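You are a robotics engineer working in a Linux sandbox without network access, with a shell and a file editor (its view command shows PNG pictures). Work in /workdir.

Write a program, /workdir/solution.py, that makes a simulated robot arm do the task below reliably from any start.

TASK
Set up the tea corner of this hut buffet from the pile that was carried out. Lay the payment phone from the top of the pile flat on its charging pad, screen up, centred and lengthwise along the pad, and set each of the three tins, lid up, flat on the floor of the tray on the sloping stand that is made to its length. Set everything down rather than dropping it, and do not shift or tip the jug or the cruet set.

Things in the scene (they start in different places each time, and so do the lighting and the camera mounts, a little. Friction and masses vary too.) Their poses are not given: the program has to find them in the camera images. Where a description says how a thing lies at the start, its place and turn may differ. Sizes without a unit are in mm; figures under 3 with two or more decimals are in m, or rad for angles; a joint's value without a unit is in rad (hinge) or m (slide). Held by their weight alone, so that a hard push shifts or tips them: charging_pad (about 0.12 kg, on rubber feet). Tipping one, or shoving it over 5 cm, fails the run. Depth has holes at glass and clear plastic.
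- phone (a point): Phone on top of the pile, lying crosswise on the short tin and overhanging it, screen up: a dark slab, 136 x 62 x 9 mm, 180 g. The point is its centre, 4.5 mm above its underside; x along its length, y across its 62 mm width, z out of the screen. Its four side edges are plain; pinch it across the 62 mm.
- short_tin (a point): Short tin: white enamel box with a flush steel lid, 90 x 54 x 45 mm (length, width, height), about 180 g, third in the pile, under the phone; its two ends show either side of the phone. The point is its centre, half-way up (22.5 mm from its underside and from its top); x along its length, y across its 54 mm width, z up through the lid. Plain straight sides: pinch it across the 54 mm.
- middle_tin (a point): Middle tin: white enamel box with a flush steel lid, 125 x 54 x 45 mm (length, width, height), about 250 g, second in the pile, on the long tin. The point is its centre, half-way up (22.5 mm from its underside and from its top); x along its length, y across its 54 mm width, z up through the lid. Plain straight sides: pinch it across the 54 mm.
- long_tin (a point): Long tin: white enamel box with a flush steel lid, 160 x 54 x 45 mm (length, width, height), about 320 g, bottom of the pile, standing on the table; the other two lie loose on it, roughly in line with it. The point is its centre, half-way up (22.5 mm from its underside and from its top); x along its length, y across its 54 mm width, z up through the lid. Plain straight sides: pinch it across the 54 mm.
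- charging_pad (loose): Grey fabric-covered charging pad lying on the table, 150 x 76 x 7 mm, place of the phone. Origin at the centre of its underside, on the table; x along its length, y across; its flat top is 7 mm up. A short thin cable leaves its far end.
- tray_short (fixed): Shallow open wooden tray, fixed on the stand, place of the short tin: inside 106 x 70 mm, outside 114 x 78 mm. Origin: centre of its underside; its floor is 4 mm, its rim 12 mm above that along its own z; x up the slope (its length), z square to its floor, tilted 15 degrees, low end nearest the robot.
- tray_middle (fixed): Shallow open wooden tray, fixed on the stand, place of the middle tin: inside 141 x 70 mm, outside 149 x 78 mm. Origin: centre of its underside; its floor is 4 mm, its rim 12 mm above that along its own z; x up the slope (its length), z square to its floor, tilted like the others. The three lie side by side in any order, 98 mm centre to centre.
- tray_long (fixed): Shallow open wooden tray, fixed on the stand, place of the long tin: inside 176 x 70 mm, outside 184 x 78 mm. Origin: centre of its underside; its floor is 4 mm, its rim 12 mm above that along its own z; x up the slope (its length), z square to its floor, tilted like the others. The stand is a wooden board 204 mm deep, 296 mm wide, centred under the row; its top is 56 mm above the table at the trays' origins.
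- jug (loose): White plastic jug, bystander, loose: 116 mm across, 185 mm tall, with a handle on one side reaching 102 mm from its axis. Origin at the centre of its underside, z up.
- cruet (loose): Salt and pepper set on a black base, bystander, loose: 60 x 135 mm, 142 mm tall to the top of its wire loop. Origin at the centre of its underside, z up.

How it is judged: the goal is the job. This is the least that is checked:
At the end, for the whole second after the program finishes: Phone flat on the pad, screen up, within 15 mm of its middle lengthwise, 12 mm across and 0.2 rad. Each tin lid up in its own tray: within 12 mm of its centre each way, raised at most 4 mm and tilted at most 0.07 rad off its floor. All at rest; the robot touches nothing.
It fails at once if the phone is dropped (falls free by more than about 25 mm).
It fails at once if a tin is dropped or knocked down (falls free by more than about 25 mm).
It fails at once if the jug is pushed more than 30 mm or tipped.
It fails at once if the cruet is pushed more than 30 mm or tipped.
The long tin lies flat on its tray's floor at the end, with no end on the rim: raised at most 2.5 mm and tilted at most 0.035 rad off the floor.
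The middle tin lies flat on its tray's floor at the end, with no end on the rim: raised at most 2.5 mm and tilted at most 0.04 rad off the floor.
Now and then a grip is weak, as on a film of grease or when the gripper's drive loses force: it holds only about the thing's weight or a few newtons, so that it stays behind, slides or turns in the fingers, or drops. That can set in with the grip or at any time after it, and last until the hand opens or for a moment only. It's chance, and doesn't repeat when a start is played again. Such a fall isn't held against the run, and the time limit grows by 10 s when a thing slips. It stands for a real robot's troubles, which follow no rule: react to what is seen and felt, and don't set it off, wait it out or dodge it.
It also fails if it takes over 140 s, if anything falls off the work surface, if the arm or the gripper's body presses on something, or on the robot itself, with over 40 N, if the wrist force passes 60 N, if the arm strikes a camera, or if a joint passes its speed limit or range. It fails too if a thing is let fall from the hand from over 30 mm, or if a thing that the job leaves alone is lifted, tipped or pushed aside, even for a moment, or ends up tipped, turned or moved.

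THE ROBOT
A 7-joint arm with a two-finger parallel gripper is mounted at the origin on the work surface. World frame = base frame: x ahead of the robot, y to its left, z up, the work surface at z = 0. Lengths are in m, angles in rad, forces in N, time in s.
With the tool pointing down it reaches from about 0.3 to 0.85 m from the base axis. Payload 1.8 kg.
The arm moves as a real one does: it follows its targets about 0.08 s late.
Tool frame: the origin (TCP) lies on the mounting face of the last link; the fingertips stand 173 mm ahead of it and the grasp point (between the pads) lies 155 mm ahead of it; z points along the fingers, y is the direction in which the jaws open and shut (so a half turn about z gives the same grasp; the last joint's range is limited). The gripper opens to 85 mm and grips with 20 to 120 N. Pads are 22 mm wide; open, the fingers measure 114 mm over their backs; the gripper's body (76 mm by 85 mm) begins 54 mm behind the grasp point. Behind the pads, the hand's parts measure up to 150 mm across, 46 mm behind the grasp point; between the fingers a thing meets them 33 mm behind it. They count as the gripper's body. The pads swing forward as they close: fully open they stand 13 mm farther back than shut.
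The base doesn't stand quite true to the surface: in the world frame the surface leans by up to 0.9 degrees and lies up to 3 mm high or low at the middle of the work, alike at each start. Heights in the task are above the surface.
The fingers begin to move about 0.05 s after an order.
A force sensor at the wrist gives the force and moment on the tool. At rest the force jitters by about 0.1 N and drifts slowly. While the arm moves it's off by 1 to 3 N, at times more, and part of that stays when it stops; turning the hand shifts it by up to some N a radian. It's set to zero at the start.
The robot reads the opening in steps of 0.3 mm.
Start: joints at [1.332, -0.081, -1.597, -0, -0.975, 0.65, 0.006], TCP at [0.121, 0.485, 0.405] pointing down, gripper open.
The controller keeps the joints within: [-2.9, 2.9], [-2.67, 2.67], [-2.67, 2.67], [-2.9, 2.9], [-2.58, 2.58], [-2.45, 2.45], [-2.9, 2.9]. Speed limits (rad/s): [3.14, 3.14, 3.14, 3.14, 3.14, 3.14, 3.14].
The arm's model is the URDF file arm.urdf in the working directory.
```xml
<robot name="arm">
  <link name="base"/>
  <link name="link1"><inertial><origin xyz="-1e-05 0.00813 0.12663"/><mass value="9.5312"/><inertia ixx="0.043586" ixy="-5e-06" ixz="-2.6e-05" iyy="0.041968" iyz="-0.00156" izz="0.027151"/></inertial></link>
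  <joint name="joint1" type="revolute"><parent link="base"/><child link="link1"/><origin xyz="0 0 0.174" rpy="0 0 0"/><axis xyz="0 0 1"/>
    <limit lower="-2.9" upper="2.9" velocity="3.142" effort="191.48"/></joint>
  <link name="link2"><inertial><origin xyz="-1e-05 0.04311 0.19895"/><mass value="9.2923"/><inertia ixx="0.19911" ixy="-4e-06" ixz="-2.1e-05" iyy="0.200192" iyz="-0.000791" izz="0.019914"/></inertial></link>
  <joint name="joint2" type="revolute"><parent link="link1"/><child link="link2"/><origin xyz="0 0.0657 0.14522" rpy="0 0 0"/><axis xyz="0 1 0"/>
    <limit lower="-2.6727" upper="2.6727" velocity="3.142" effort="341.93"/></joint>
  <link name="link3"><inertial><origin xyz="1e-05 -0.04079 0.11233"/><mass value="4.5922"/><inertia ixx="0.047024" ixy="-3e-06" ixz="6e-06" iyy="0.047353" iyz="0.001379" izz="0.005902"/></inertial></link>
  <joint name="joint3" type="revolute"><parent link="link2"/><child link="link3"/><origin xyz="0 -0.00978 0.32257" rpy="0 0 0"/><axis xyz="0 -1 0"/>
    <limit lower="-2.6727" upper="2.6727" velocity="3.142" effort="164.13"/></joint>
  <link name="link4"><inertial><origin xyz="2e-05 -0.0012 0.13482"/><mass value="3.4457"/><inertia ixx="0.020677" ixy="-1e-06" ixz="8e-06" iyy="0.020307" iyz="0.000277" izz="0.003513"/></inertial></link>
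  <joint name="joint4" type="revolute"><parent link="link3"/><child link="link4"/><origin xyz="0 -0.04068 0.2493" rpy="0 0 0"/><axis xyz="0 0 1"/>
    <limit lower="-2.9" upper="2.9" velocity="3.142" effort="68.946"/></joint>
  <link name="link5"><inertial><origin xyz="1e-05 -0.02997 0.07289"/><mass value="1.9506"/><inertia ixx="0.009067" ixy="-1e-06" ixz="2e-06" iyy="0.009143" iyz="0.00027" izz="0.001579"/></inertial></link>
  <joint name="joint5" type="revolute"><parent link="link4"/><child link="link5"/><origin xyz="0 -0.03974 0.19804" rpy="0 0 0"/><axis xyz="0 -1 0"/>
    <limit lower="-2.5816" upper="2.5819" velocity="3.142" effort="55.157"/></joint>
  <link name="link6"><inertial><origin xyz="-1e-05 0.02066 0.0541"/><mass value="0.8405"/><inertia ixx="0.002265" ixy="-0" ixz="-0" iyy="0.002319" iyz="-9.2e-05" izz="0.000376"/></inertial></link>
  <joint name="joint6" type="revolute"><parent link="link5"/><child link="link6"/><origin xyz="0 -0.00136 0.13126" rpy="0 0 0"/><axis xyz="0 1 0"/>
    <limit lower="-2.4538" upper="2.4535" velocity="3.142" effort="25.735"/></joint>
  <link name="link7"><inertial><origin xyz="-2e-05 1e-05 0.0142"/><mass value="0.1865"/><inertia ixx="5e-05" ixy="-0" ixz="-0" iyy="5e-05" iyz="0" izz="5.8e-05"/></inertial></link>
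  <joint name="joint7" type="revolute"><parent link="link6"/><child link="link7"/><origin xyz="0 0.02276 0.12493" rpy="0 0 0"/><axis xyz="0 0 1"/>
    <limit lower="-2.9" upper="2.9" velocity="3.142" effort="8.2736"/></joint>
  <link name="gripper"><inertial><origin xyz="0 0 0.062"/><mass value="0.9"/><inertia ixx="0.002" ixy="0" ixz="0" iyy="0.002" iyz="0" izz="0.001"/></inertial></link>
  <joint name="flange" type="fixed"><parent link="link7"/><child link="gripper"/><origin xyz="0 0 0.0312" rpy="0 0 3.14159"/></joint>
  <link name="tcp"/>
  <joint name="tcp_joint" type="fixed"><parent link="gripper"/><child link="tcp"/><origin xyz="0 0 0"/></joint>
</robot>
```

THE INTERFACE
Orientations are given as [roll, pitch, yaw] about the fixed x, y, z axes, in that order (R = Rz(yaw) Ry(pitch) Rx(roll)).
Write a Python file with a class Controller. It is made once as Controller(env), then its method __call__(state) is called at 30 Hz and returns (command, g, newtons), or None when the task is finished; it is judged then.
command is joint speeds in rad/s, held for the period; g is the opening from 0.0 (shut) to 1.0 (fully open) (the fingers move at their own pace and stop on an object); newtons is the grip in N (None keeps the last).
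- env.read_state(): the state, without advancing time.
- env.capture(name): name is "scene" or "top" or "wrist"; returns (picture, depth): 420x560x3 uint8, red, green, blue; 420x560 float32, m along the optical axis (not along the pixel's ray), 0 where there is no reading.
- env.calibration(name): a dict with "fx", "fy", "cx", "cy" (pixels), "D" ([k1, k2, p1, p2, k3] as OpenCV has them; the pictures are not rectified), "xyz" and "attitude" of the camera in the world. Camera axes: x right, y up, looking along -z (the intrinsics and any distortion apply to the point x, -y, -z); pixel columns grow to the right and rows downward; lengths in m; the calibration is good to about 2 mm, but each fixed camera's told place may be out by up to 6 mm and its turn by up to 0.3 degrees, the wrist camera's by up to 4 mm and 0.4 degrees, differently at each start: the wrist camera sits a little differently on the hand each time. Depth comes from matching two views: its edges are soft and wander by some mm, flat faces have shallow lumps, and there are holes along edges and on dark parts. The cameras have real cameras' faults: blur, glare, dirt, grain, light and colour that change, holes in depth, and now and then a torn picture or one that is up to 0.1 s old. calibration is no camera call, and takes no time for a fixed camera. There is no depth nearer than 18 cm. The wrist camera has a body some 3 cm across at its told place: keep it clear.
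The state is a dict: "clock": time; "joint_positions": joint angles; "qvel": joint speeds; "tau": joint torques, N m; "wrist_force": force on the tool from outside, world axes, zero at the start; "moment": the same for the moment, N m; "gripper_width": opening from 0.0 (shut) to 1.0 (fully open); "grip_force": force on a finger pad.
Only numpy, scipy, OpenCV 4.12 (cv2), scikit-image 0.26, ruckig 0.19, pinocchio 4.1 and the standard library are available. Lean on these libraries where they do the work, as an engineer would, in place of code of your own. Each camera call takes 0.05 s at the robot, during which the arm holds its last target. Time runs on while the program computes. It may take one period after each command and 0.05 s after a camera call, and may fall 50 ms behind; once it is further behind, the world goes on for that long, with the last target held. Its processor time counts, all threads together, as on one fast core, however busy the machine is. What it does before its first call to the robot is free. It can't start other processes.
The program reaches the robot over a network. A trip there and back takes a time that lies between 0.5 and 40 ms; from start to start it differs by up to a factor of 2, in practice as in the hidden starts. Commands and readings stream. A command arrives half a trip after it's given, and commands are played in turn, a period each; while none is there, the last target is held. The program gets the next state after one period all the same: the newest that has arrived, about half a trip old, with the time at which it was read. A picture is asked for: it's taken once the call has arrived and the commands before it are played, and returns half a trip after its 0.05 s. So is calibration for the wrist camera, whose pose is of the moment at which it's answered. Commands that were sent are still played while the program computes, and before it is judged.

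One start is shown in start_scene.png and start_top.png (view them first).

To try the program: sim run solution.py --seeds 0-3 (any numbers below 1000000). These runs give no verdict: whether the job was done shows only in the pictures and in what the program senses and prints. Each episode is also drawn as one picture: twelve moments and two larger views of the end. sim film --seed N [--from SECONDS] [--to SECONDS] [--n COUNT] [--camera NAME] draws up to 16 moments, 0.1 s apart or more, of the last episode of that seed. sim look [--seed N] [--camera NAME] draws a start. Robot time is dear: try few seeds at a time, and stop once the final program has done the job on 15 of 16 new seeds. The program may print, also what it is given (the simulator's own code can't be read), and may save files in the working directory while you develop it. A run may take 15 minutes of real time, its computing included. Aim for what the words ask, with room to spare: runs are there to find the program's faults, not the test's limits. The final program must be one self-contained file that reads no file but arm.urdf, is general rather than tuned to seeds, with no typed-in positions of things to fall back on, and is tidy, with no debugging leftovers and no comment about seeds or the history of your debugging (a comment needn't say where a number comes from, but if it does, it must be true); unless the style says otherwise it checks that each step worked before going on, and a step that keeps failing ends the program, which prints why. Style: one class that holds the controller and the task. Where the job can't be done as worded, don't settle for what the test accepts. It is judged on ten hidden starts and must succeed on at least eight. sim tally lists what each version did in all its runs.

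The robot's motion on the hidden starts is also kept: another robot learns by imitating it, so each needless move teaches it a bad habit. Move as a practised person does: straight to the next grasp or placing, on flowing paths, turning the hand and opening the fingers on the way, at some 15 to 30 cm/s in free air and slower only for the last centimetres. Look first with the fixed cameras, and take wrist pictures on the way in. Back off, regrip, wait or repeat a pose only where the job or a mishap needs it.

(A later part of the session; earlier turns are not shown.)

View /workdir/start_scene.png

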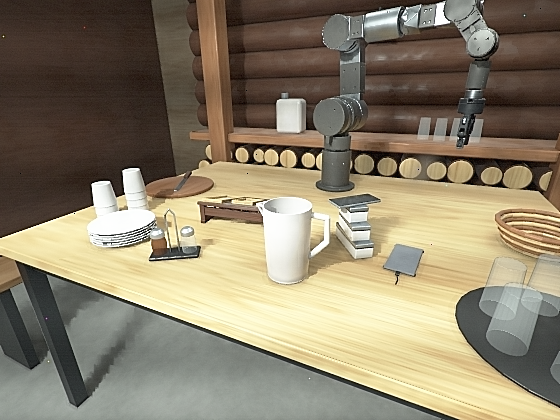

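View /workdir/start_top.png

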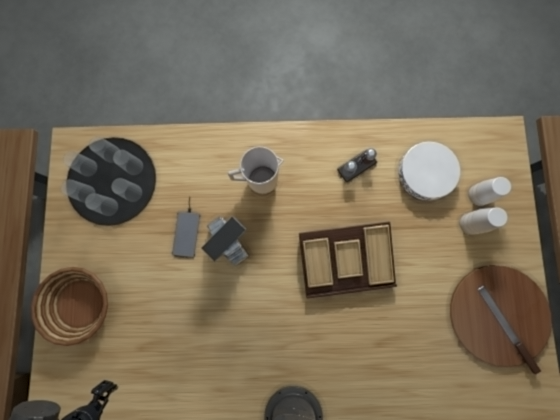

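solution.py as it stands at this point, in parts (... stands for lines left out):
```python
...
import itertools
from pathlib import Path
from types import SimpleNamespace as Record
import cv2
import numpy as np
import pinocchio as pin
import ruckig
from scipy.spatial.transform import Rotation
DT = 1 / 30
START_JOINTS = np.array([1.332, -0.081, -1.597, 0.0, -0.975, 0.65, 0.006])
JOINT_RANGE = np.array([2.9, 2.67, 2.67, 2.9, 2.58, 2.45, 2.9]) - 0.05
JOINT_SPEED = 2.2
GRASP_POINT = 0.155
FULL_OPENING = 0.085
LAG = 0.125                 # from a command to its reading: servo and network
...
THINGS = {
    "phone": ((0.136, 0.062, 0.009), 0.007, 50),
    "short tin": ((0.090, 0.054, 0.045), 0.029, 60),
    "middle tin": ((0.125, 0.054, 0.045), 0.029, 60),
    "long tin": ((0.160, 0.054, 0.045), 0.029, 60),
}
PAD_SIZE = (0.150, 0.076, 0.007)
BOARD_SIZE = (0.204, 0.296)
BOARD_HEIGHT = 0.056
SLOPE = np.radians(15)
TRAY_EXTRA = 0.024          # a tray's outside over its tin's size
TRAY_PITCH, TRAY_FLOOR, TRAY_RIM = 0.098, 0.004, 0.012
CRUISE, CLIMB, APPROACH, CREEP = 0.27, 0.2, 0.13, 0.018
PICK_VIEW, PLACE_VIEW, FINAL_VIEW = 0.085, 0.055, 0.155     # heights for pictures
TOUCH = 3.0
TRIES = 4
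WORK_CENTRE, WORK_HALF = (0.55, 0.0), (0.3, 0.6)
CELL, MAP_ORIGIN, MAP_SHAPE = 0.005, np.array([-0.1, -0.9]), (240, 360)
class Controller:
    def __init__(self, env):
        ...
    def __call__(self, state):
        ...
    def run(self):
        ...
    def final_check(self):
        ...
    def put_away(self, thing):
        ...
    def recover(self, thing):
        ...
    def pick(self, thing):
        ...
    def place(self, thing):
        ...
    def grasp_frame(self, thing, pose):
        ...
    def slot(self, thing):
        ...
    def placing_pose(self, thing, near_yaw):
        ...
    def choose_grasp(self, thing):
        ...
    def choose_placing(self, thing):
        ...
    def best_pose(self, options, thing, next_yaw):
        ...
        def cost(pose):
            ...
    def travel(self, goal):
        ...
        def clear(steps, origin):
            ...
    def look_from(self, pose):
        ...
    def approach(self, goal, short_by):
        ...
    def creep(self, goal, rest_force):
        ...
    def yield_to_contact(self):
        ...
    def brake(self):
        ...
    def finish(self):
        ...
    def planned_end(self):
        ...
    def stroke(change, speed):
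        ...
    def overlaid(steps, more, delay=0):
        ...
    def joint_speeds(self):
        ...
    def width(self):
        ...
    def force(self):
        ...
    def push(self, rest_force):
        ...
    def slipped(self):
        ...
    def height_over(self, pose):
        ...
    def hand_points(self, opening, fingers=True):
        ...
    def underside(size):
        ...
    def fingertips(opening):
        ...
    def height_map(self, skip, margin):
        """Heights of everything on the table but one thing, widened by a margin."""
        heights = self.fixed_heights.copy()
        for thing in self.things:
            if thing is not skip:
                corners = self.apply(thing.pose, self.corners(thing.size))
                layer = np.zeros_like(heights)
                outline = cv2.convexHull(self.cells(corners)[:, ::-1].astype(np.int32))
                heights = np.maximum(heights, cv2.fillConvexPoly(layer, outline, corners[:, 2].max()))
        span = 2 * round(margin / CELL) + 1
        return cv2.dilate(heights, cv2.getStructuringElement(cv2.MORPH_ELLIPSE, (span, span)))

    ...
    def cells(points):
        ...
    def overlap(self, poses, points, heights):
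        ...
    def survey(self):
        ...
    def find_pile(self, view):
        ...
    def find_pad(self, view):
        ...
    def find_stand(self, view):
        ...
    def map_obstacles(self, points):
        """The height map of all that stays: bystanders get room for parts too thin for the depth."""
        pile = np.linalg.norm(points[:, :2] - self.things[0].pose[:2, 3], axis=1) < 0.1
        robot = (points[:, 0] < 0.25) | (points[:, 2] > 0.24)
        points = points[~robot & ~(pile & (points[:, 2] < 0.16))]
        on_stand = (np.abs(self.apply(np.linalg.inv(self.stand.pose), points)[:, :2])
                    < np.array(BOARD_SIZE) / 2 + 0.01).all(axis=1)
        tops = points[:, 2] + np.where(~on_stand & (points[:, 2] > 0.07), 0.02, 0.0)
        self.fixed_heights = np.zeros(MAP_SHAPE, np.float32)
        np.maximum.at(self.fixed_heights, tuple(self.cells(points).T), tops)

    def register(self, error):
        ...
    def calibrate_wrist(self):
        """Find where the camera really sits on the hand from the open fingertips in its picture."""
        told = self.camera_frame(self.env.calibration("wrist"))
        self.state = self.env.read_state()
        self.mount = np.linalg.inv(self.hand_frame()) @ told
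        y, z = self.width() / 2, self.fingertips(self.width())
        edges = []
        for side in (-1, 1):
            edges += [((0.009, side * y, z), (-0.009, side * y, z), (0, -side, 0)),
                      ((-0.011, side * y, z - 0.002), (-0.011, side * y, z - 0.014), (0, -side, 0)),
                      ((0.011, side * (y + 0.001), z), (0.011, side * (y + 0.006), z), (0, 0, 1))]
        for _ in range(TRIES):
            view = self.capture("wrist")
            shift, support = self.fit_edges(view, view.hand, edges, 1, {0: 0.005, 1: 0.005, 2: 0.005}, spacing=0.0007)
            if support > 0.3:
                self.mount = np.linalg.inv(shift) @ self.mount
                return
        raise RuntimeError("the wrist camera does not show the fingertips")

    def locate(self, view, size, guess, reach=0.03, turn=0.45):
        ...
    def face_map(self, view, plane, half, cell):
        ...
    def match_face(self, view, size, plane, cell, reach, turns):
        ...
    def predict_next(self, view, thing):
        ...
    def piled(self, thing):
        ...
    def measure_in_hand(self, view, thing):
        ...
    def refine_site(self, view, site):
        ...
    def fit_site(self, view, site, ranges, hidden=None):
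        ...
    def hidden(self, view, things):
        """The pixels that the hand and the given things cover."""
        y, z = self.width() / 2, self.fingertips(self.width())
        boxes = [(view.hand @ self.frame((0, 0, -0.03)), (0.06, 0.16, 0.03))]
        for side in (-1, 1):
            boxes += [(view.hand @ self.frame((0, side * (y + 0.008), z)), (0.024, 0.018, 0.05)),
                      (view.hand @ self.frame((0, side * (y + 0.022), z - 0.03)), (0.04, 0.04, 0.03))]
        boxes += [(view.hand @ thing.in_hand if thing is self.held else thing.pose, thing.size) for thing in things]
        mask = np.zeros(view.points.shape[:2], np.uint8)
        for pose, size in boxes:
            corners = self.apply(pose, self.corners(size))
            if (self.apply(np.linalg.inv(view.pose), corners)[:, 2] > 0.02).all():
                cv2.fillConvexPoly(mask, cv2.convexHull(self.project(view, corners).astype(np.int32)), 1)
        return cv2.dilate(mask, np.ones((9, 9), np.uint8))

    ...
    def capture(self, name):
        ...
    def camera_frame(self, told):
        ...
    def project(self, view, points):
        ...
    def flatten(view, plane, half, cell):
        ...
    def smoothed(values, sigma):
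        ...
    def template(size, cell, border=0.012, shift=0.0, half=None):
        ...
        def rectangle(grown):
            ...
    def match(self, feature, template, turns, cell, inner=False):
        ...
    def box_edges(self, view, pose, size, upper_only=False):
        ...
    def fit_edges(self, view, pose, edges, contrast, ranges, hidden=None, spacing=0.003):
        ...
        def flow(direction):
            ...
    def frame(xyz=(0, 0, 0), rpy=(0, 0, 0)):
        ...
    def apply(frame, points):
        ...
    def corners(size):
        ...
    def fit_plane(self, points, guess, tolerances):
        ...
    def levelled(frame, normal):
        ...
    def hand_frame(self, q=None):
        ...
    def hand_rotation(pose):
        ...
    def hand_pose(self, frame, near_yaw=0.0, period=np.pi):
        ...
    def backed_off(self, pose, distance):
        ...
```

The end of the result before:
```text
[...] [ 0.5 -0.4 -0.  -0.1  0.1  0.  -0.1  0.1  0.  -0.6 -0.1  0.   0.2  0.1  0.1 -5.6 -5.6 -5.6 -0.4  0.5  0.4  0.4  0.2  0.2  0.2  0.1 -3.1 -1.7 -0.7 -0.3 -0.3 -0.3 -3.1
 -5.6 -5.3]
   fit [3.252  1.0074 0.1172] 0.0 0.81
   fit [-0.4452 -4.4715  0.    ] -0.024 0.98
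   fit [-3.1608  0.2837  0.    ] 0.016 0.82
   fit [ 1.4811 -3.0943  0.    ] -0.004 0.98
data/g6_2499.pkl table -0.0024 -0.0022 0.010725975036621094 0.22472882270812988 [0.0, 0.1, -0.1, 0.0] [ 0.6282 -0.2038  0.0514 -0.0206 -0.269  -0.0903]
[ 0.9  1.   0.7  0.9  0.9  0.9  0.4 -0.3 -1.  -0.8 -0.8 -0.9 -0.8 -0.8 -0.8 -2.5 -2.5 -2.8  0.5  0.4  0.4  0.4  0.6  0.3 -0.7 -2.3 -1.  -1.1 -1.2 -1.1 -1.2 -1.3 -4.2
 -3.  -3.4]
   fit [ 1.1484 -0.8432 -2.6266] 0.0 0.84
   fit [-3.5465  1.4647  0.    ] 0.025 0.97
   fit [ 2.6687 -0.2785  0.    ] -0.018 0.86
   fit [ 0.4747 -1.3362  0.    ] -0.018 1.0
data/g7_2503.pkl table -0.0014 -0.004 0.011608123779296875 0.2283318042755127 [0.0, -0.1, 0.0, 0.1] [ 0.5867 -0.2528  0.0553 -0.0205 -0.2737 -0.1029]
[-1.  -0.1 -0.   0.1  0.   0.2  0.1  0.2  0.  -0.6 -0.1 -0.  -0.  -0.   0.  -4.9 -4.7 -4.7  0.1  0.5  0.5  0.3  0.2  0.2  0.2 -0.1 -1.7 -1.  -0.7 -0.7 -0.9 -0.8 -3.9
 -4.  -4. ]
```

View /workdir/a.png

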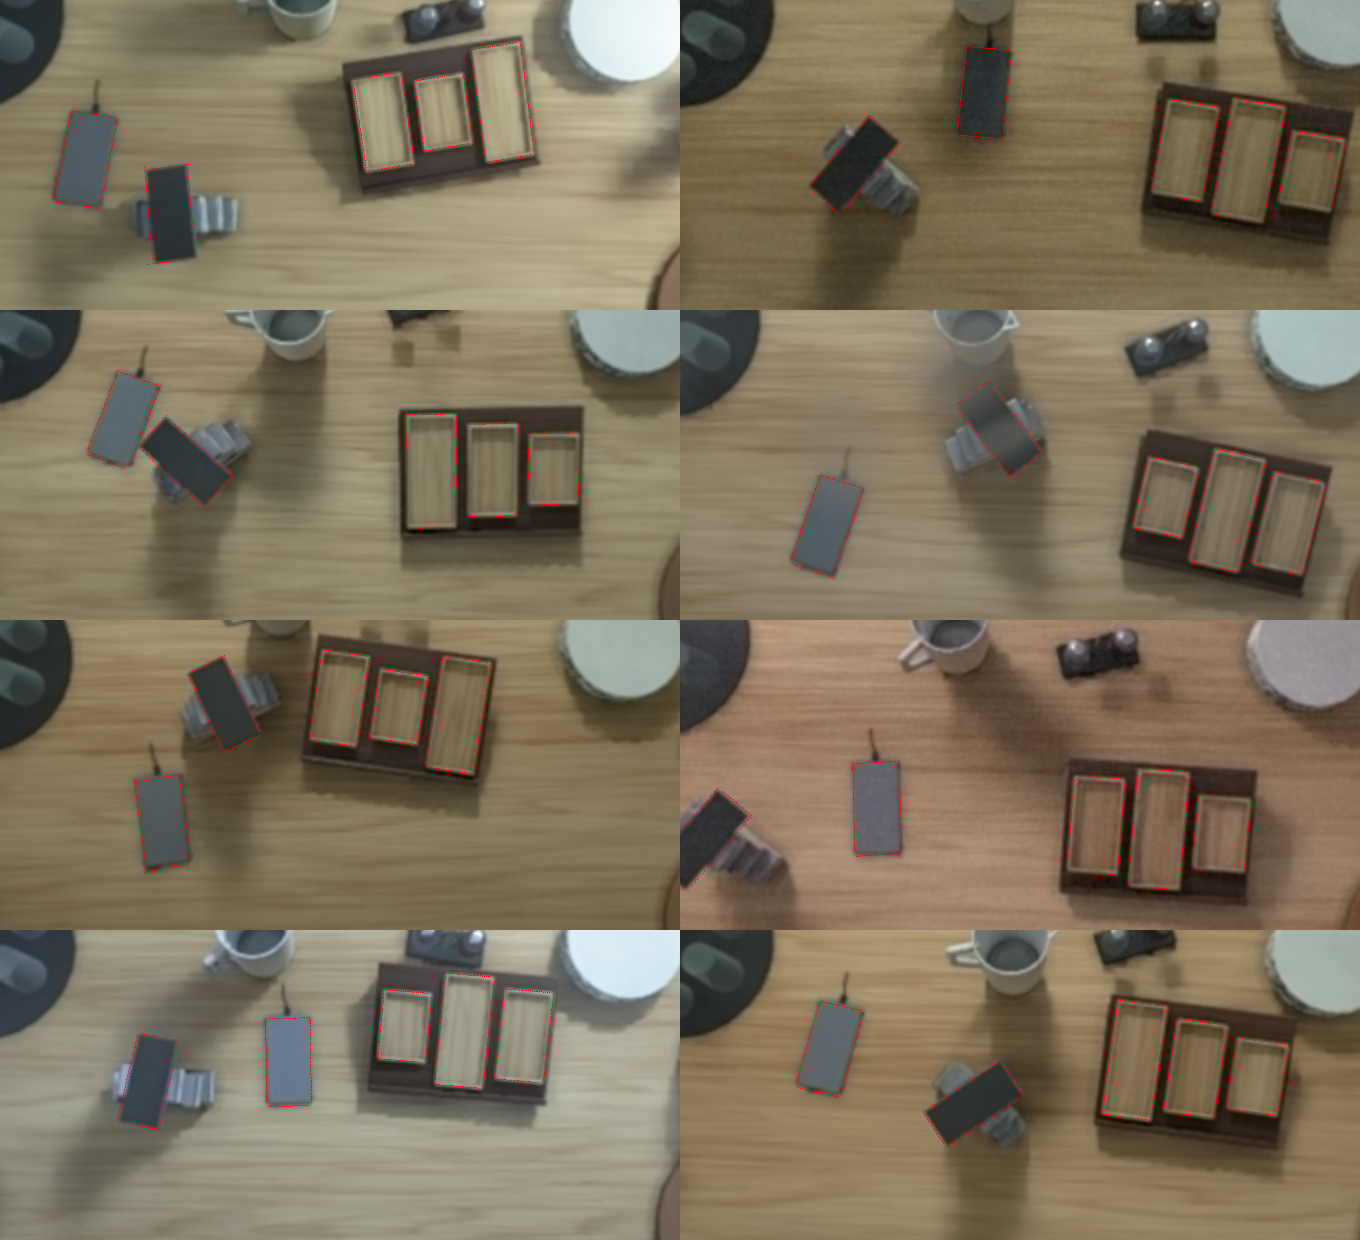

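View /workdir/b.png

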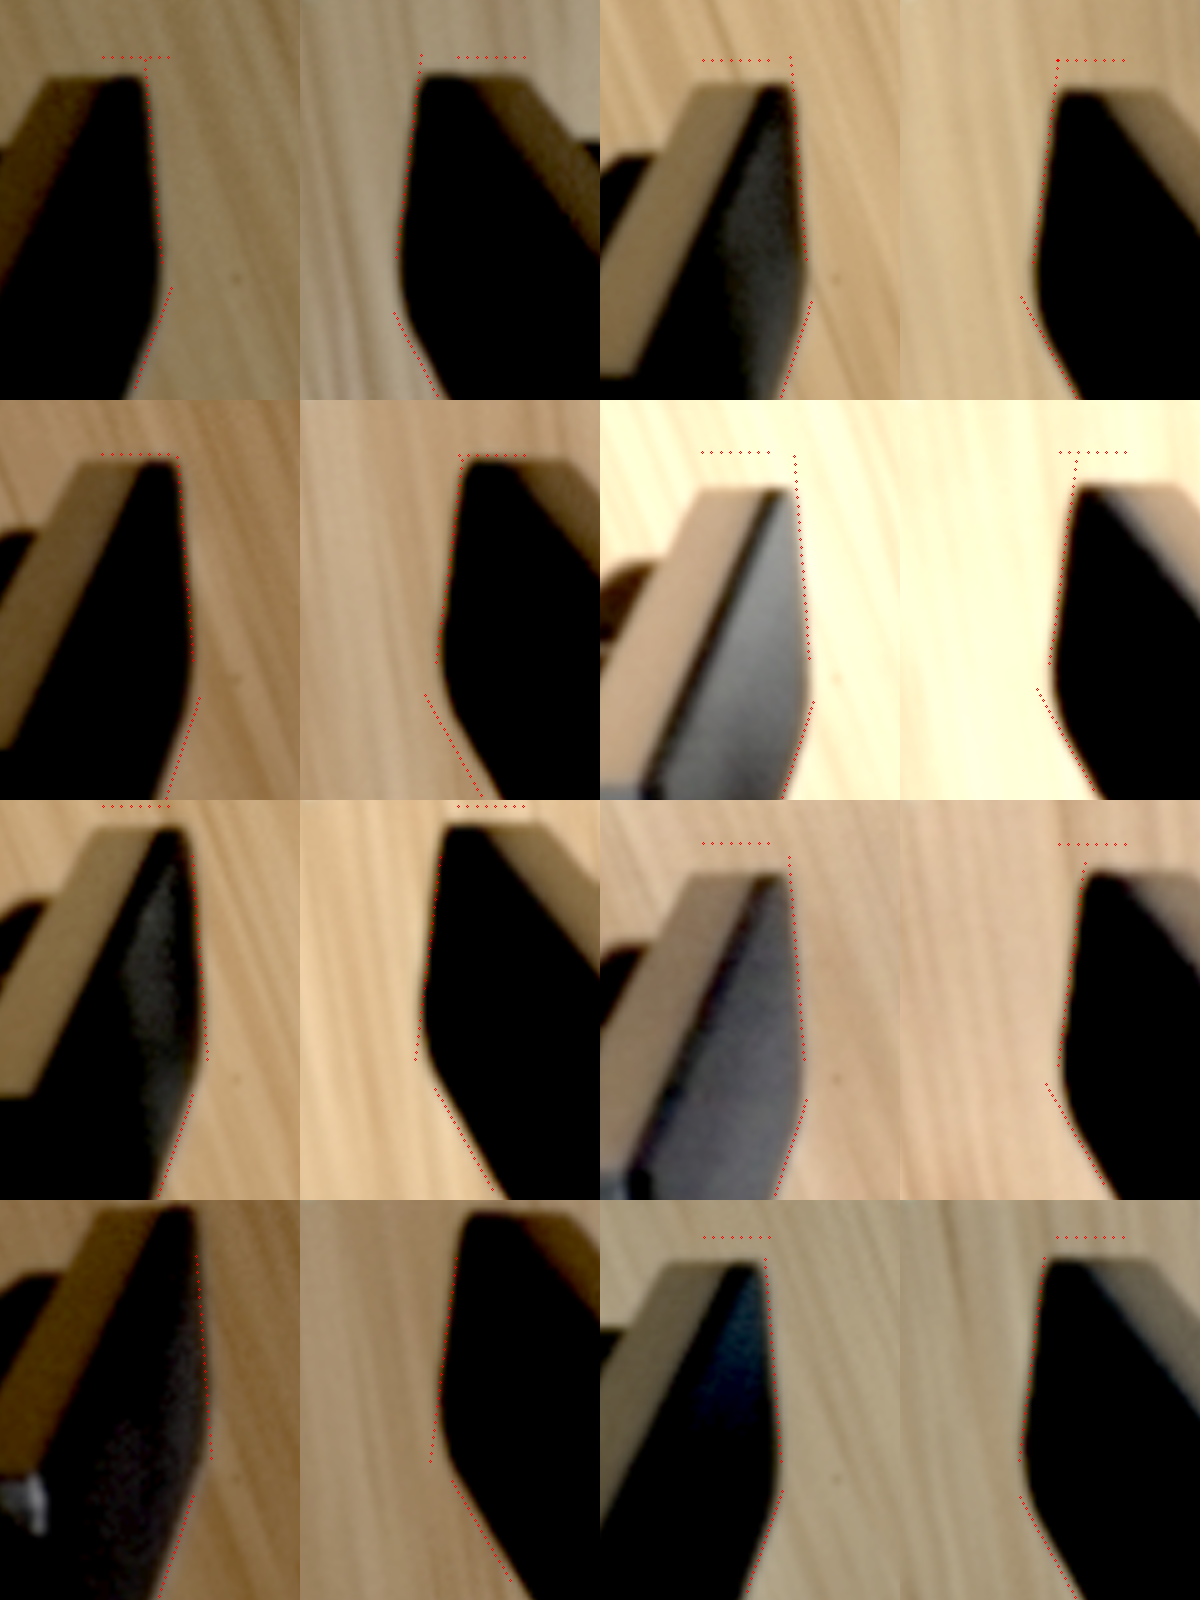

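```bash
cd /workdir; python - <<'E'
s=open('solution.py').read()
a=s.index("        y, z = self.width() / 2, self.fingertips(self.width())\n        edges = []");b=s.index('        raise RuntimeError("the wrist camera does not show')
s=s[:a]+'''        y, z = self.width() / 2 + 0.0005, self.fingertips(self.width())
        edges = []
        for side in (-1, 1):    # a pad's outline between its rounded corners: tip, back, front
            edges += [((0.006, side * y, z), (-0.005, side * y, z), (0, -side, 0)),
                      ((-0.0105, side * y, z - 0.006), (-0.0105, side * y, z - 0.015), (0, -side, 0)),
                      ((0.009, side * (y + 0.001), z), (0.009, side * (y + 0.007), z), (0, 0, 1))]
        for _ in range(TRIES):
            view = self.capture("wrist")
            shift = np.eye(4)
            for reach in (0.005, 0.002):
                more, support = self.fit_edges(view, view.hand @ shift, edges, 1, {0: reach, 1: reach, 2: 0.005},
                                               spacing=0.0005)
                shift = shift @ more
            if support > 0.6:
                self.mount = np.linalg.inv(shift) @ self.mount
                self.shift = shift
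                return
'''+s[b:]
open('solution.py','w').write(s)
s=open('off.py').read()
s=s.replace("fits[1]","fits[2]").replace("fits[1:]","fits[2:]").replace("fits[0]","fits[1]").replace("print(f,","print(f,c.shift[:3,3]*1000,")
open('off.py','w').write(s)
E
python off.py | grep -v fit
cat > dev.py <<'E'
import pickle, os, time as _t
exec(open('/workdir/solution.py').read())
Base=Controller
class Rec:
    def __init__(s,env,c): s.env=env;s.c=c;s.pics=[];s.cal={}
    def read_state(s): return s.env.read_state()
    def calibration(s,n):
        r=s.env.calibration(n);s.cal.setdefault(n,r);return r
    def capture(s,n):
        r=s.env.capture(n);s.raw=r;return r
class Controller(Base):
    def __init__(s,env):
        s.rec=Rec(env,s);Base.__init__(s,s.rec);s.log=[];s.pics=[];s.slow=[]
    def capture(s,n):
        v=Base.capture(s,n)
        s.pics.append(dict(name=n,raw=s.rec.raw,hand=v.hand,pose=v.pose,state=s.state,held=s.held and s.held.name,tick=len(s.log),
            things=[{k:x for k,x in vars(t).items() if k!='site'} for t in s.things],
            sites={k:dict(vars(getattr(s,k))) for k in('pad','stand') if hasattr(s,k)},table=getattr(s,'table',None),mount=s.mount))
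        return v
    def __call__(s,st):
        t=_t.process_time()
        try: r=Base.__call__(s,st)
        except Exception:
            import traceback;print(traceback.format_exc());r=None
        t=_t.process_time()-t
        if t>.045:s.slow.append((round(st['clock'],1),round(t*1000)))
        s.log.append((st,s.target.copy(),s.q.copy(),s.opening,s.held and s.held.name))
        if r is None:
            tag='%d'%(1e6*abs(s.rec.cal['top']['xyz'][0])%100000)
            print('slow',s.slow,'tag',tag)
            pickle.dump(dict(log=s.log,pics=s.pics,cal=s.rec.cal,fixed=getattr(s,'fixed_heights',None)),open(f'/workdir/data/r{tag}.pkl','wb'))
        return r
E
sim run dev.py --seeds 0-1
```

```text
data/g0_922.pkl [-1.4915 -2.3229 -0.0047] table 0.0013 0.0012 0.02095508575439453 0.21442699432373047 [0.0, 0.0, 0.1, -0.1] [ 0.6243 -0.1655  0.0488  0.0544 -0.2662  0.1789]
[-0.1 -0.1 -0.1 -0.1 -0.1 -0.  -0.1 -0.1  0.2  0.1  0.1  0.1  0.1  0.2  0.   0.  -0.2 -0.2 -0.1 -0.1 -0.  -0.1 -0.1 -0.1 -0.1 -0.1  0.1  0.1  0.1  0.3  0.3  0.1  0.5
  0.7  0.3  0.3]
data/g1_923.pkl [-2.8563  0.9467  0.6289] table -0.0023 -0.0017 0.01774764060974121 0.22583746910095215 [0.0, -0.1, 0.1, 0.0] [ 0.5341 -0.3179  0.0612 -0.0401 -0.267  -0.1659]
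[ 0.2  0.1  0.1  0.2  0.1  0.1  0.1  0.1 -0.  -0.1 -0.1 -0.1 -0.1 -0.2  0.9  0.8  0.9  1.  -0.2 -0.3 -0.2 -0.2 -0.2 -0.3 -0.3 -0.2  0.3  0.3  0.4  0.5  0.5  0.6 -0.2
 -0.1 -0.3 -0.2]
data/g2_920.pkl [ 0.2457  0.5423 -0.8813] table 0.0026 0.0018 0.010203838348388672 0.20824503898620605 [0.0, -0.1, 0.0, 0.1] [ 0.5206 -0.2416  0.0626  0.0064 -0.268   0.0346]
[-0.1 -0.3 -0.3 -0.1 -0.  -0.   0.  -0.   0.1  0.1  0.1  0.2  0.2  0.2  0.2  0.1 -0.2 -0.1 -0.1 -0.   0.  -0.  -0.1 -0.1 -0.2 -0.2  0.1  0.2  0.2  0.1  0.1  0.2  0.3
  0.6  0.2  0.3]
data/g3_921.pkl [-2.0126  1.6546 -0.8618] table 0.0011 0.0002 0.011084794998168945 0.23337316513061523 [0.0, 0.1, -0.1, 0.0] [ 0.4796 -0.3174  0.0618 -0.0484 -0.262  -0.1979]
[-0.4 -0.4 -0.3 -0.3 -0.2 -0.2 -0.2 -0.2  0.3  0.4  0.3  0.3  0.4  0.5 -0.3 -0.4 -0.4 -0.4  0.2  0.2  0.2  0.2  0.1  0.1  0.   0.1 -0.2 -0.2 -0.1 -0.1 -0.2 -0.2  0.4
  0.5  0.5  0.5]
data/g4_2496.pkl [0.8302 0.4872 3.6556] table -0.0025 0.0012 0.013186454772949219 0.2286992073059082 [0.0, 0.0, 0.1, -0.1] [ 0.6737 -0.0963  0.0479 -0.0383 -0.2654 -0.1714]
[-0.2 -0.2 -0.  -0.1 -0.2 -0.2 -0.2 -0.1  0.3  0.3  0.3  0.2  0.2  0.2 -0.2 -0.3 -0.2 -0.2 -0.  -0.   0.1  0.1 -0.  -0.1 -0.2 -0.2 -0.   0.   0.1  0.1  0.1  0.1  0.6
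  0.7  0.6  0.7]
data/g5_2502.pkl [ 0.1048  1.5995 -2.4414] table 0.0036 0.0012 0.020156383514404297 0.23277783393859863 [0.0, -0.1, 0.1, 0.0] [ 0.4836 -0.2184  0.0567 -0.0109 -0.2714 -0.048 ]
[-0.2 -0.3 -0.2 -0.  -0.1 -0.3 -0.2 -0.1  0.2  0.3  0.3  0.2  0.3  0.2 -0.  -0.2 -0.1 -0.1  0.1  0.1  0.1  0.1 -0.1 -0.1 -0.1 -0.1 -0.  -0.   0.   0.   0.   0.   0.4
  0.3  0.2  0.4]
data/g6_2499.pkl [2.6918 1.2061 2.5261] table -0.0024 0.0002 0.01836562156677246 0.22792601585388184 [0.0, 0.1, -0.1, 0.0] [ 0.6282 -0.2038  0.0514 -0.0206 -0.269  -0.0903]
[ 0.2  0.1  0.2  0.   0.   0.1  0.2  0.2 -0.1 -0.1 -0.1 -0.1 -0.1 -0.1  1.   0.8  0.7  0.7 -0.4 -0.3 -0.3 -0.3 -0.3 -0.3 -0.3 -0.2  0.6  0.5  0.5  0.6  0.6  0.6 -0.1
  0.1 -0.2 -0.2]
data/g7_2503.pkl [ 0.1522 -0.6822 -0.6506] table -0.0014 -0.002 0.012660980224609375 0.23288202285766602 [0.0, -0.1, 0.0, 0.1] [ 0.5867 -0.2528  0.0553 -0.0205 -0.2737 -0.1029]
[-0.4 -0.4 -0.3 -0.2 -0.3 -0.2 -0.1 -0.1  0.4  0.3  0.4  0.3  0.4  0.5 -0.1 -0.1 -0.1 -0.1  0.1  0.2  0.  -0.  -0.1 -0.2 -0.1 -0.1  0.1  0.1  0.1  0.   0.1  0.1  0.7
  0.8  0.7  0.7]
seed 0: ran (32.62 s, 0.27 s of it while the program computed)
  peaks (forces smoothed over 0.04 s; joint_speed as a share of its limit): {'wrist_N': 13.1, 'joint_speed': 0.49}
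  printed:
    locate 0.136 [0.97 0.02 0.   0.67] [ 3.   2.  -5.6] 0.0
    in hand [-3.1  0.8  7.9] -0.015 0.94
    site [ 0.   0.  -0.1] 0.0 0.1 6322
    touch phone True 0.4
    locate 0.09 [0.82 0.   0.   0.57] [-3.   0.   0.1] -0.03
    in hand [-0.5 -0.4  1.4] -0.01 0.92
    site [ 1.  -3.5 -0.6] -0.01 0.97 4144
    touch short tin True -0.4
    locate 0.125 [0.99 0.   0.   0.66] [ 13.2 -11.2  -0. ] -0.208
    in hand [ 1.  -0.3  2.9] -0.014 0.95
    site [ 0.9 -0.6  1.9] 0.013 1.0 3478
    touch middle tin True -1.5
    locate 0.16 [0.99 0.   0.   0.75] [ 2.  -8.   0.1] -0.045
    in hand [ 1.   0.7 -3.1] 0.016 0.94
    site [-0.2  0.1 -0.7] 0.002 0.96 2373
    touch long tin True -1.1
    slow [(0.0, 253)] tag 57716
seed 1: ran (33.27 s, 0.23 s of it while the program computed)
  peaks (forces smoothed over 0.04 s; joint_speed as a share of its limit): {'wrist_N': 14.74, 'joint_speed': 0.6}
  printed:
    locate 0.136 [0.82 0.01 0.   0.65] [ 3.  -6.   7.8] 0.0
    in hand [-2.7 -0.4  6.3] -0.022 1.0
    site [-1.  -0.7 -1.1] -0.007 0.7 6117
    touch phone True 0.6
    locate 0.09 [1.   0.   0.   0.56] [-2.  2. -0.] 0.0
    in hand [-2.1  0.1  1.2] -0.01 1.0
    site [-0.   1.3  2.4] -0.003 0.86 6008
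    touch short tin True -0.9
    locate 0.125 [0.99 0.   0.   0.63] [  8.  -14.7   0.1] -0.296
    in hand [-4.9 -0.7 -1.2] 0.006 1.0
    site [-0.8  0.3 -0.4] -0.002 1.0 2441
    touch middle tin True -0.6
    locate 0.16 [0.98 0.   0.   0.82] [  2.  -14.8  -0.1] -0.208
    in hand [ 0.4 -0.6  4.3] -0.012 0.83
    site [-0.7 -1.2  0.5] 0.005 0.96 1465
    touch long tin True -0.7
    slow [(0.0, 269)] tag 57198
seed 0 drawn, picture: /workdir/pics/film_12_0.png
seed 1 drawn, picture: /workdir/pics/film_12_1.png
2 run
```

View /workdir/pics/film_12_0.png

```bash
cd /workdir; cat > show.py <<'E'
import pickle,sys,numpy as np,cv2
from solution import *
def load(tag): return pickle.load(open(f'data/r{tag}.pkl','rb'))
def restore(d,i):
    p=d['pics'][i]
    class Env:
        def read_state(s):return p['state']
        def calibration(s,n):return d['cal'][n]
        def capture(s,n):return p['raw']
    c=Controller(Env());c.state=p['state'];c.mount=p['mount'];c.table=p['table'];c.fixed_heights=d['fixed']
    for k,v in p['sites'].items():setattr(c,k,Record(**v))
    for t,r in zip(c.things,p['things']):
        vars(t).update(r)
        if p['sites']:t.site=c.pad if t.name=='phone' else c.stand
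        if t.name==p['held']:c.held=t
    v=c.capture(p['name']);v.hand=p['hand'];v.pose=p['pose']
    return c,v
def box(c,v,im,T,size,col):
    P=c.project(v,c.apply(T,c.corners(size)[[1,3,7,5]]))
    cv2.polylines(im,[np.rint(P*8).astype(np.int32)],True,col,1,cv2.LINE_AA,3)
if __name__=='__main__':
    d=load(sys.argv[1]);ims=[]
    for i in ([int(a) for a in sys.argv[2:]] or range(2,len(d['pics']))):
        c,v=restore(d,i);im=np.ascontiguousarray((255*(v.colour/255)**.75).astype(np.uint8)[...,::-1])
        for t in c.things:
            try: box(c,v,im,v.hand@t.in_hand if t is c.held else t.pose,t.size,(0,0,255))
            except Exception: pass
        for s in (c.pad,c.stand):
            for y,size in s.parts: box(c,v,im,s.pose@c.frame((0,y,size[2])),size,(0,255,0))
        cv2.putText(im,f"{i} t={c.state['clock']:.1f}",(5,20),0,.6,(255,255,0),2)
        ims.append(im)
    while len(ims)%3:ims.append(ims[0]*0)
    cv2.imwrite('a.png',np.vstack([np.hstack(ims[i:i+3]) for i in range(0,len(ims),3)]))
E
python show.py 57198
```

View /workdir/a.png

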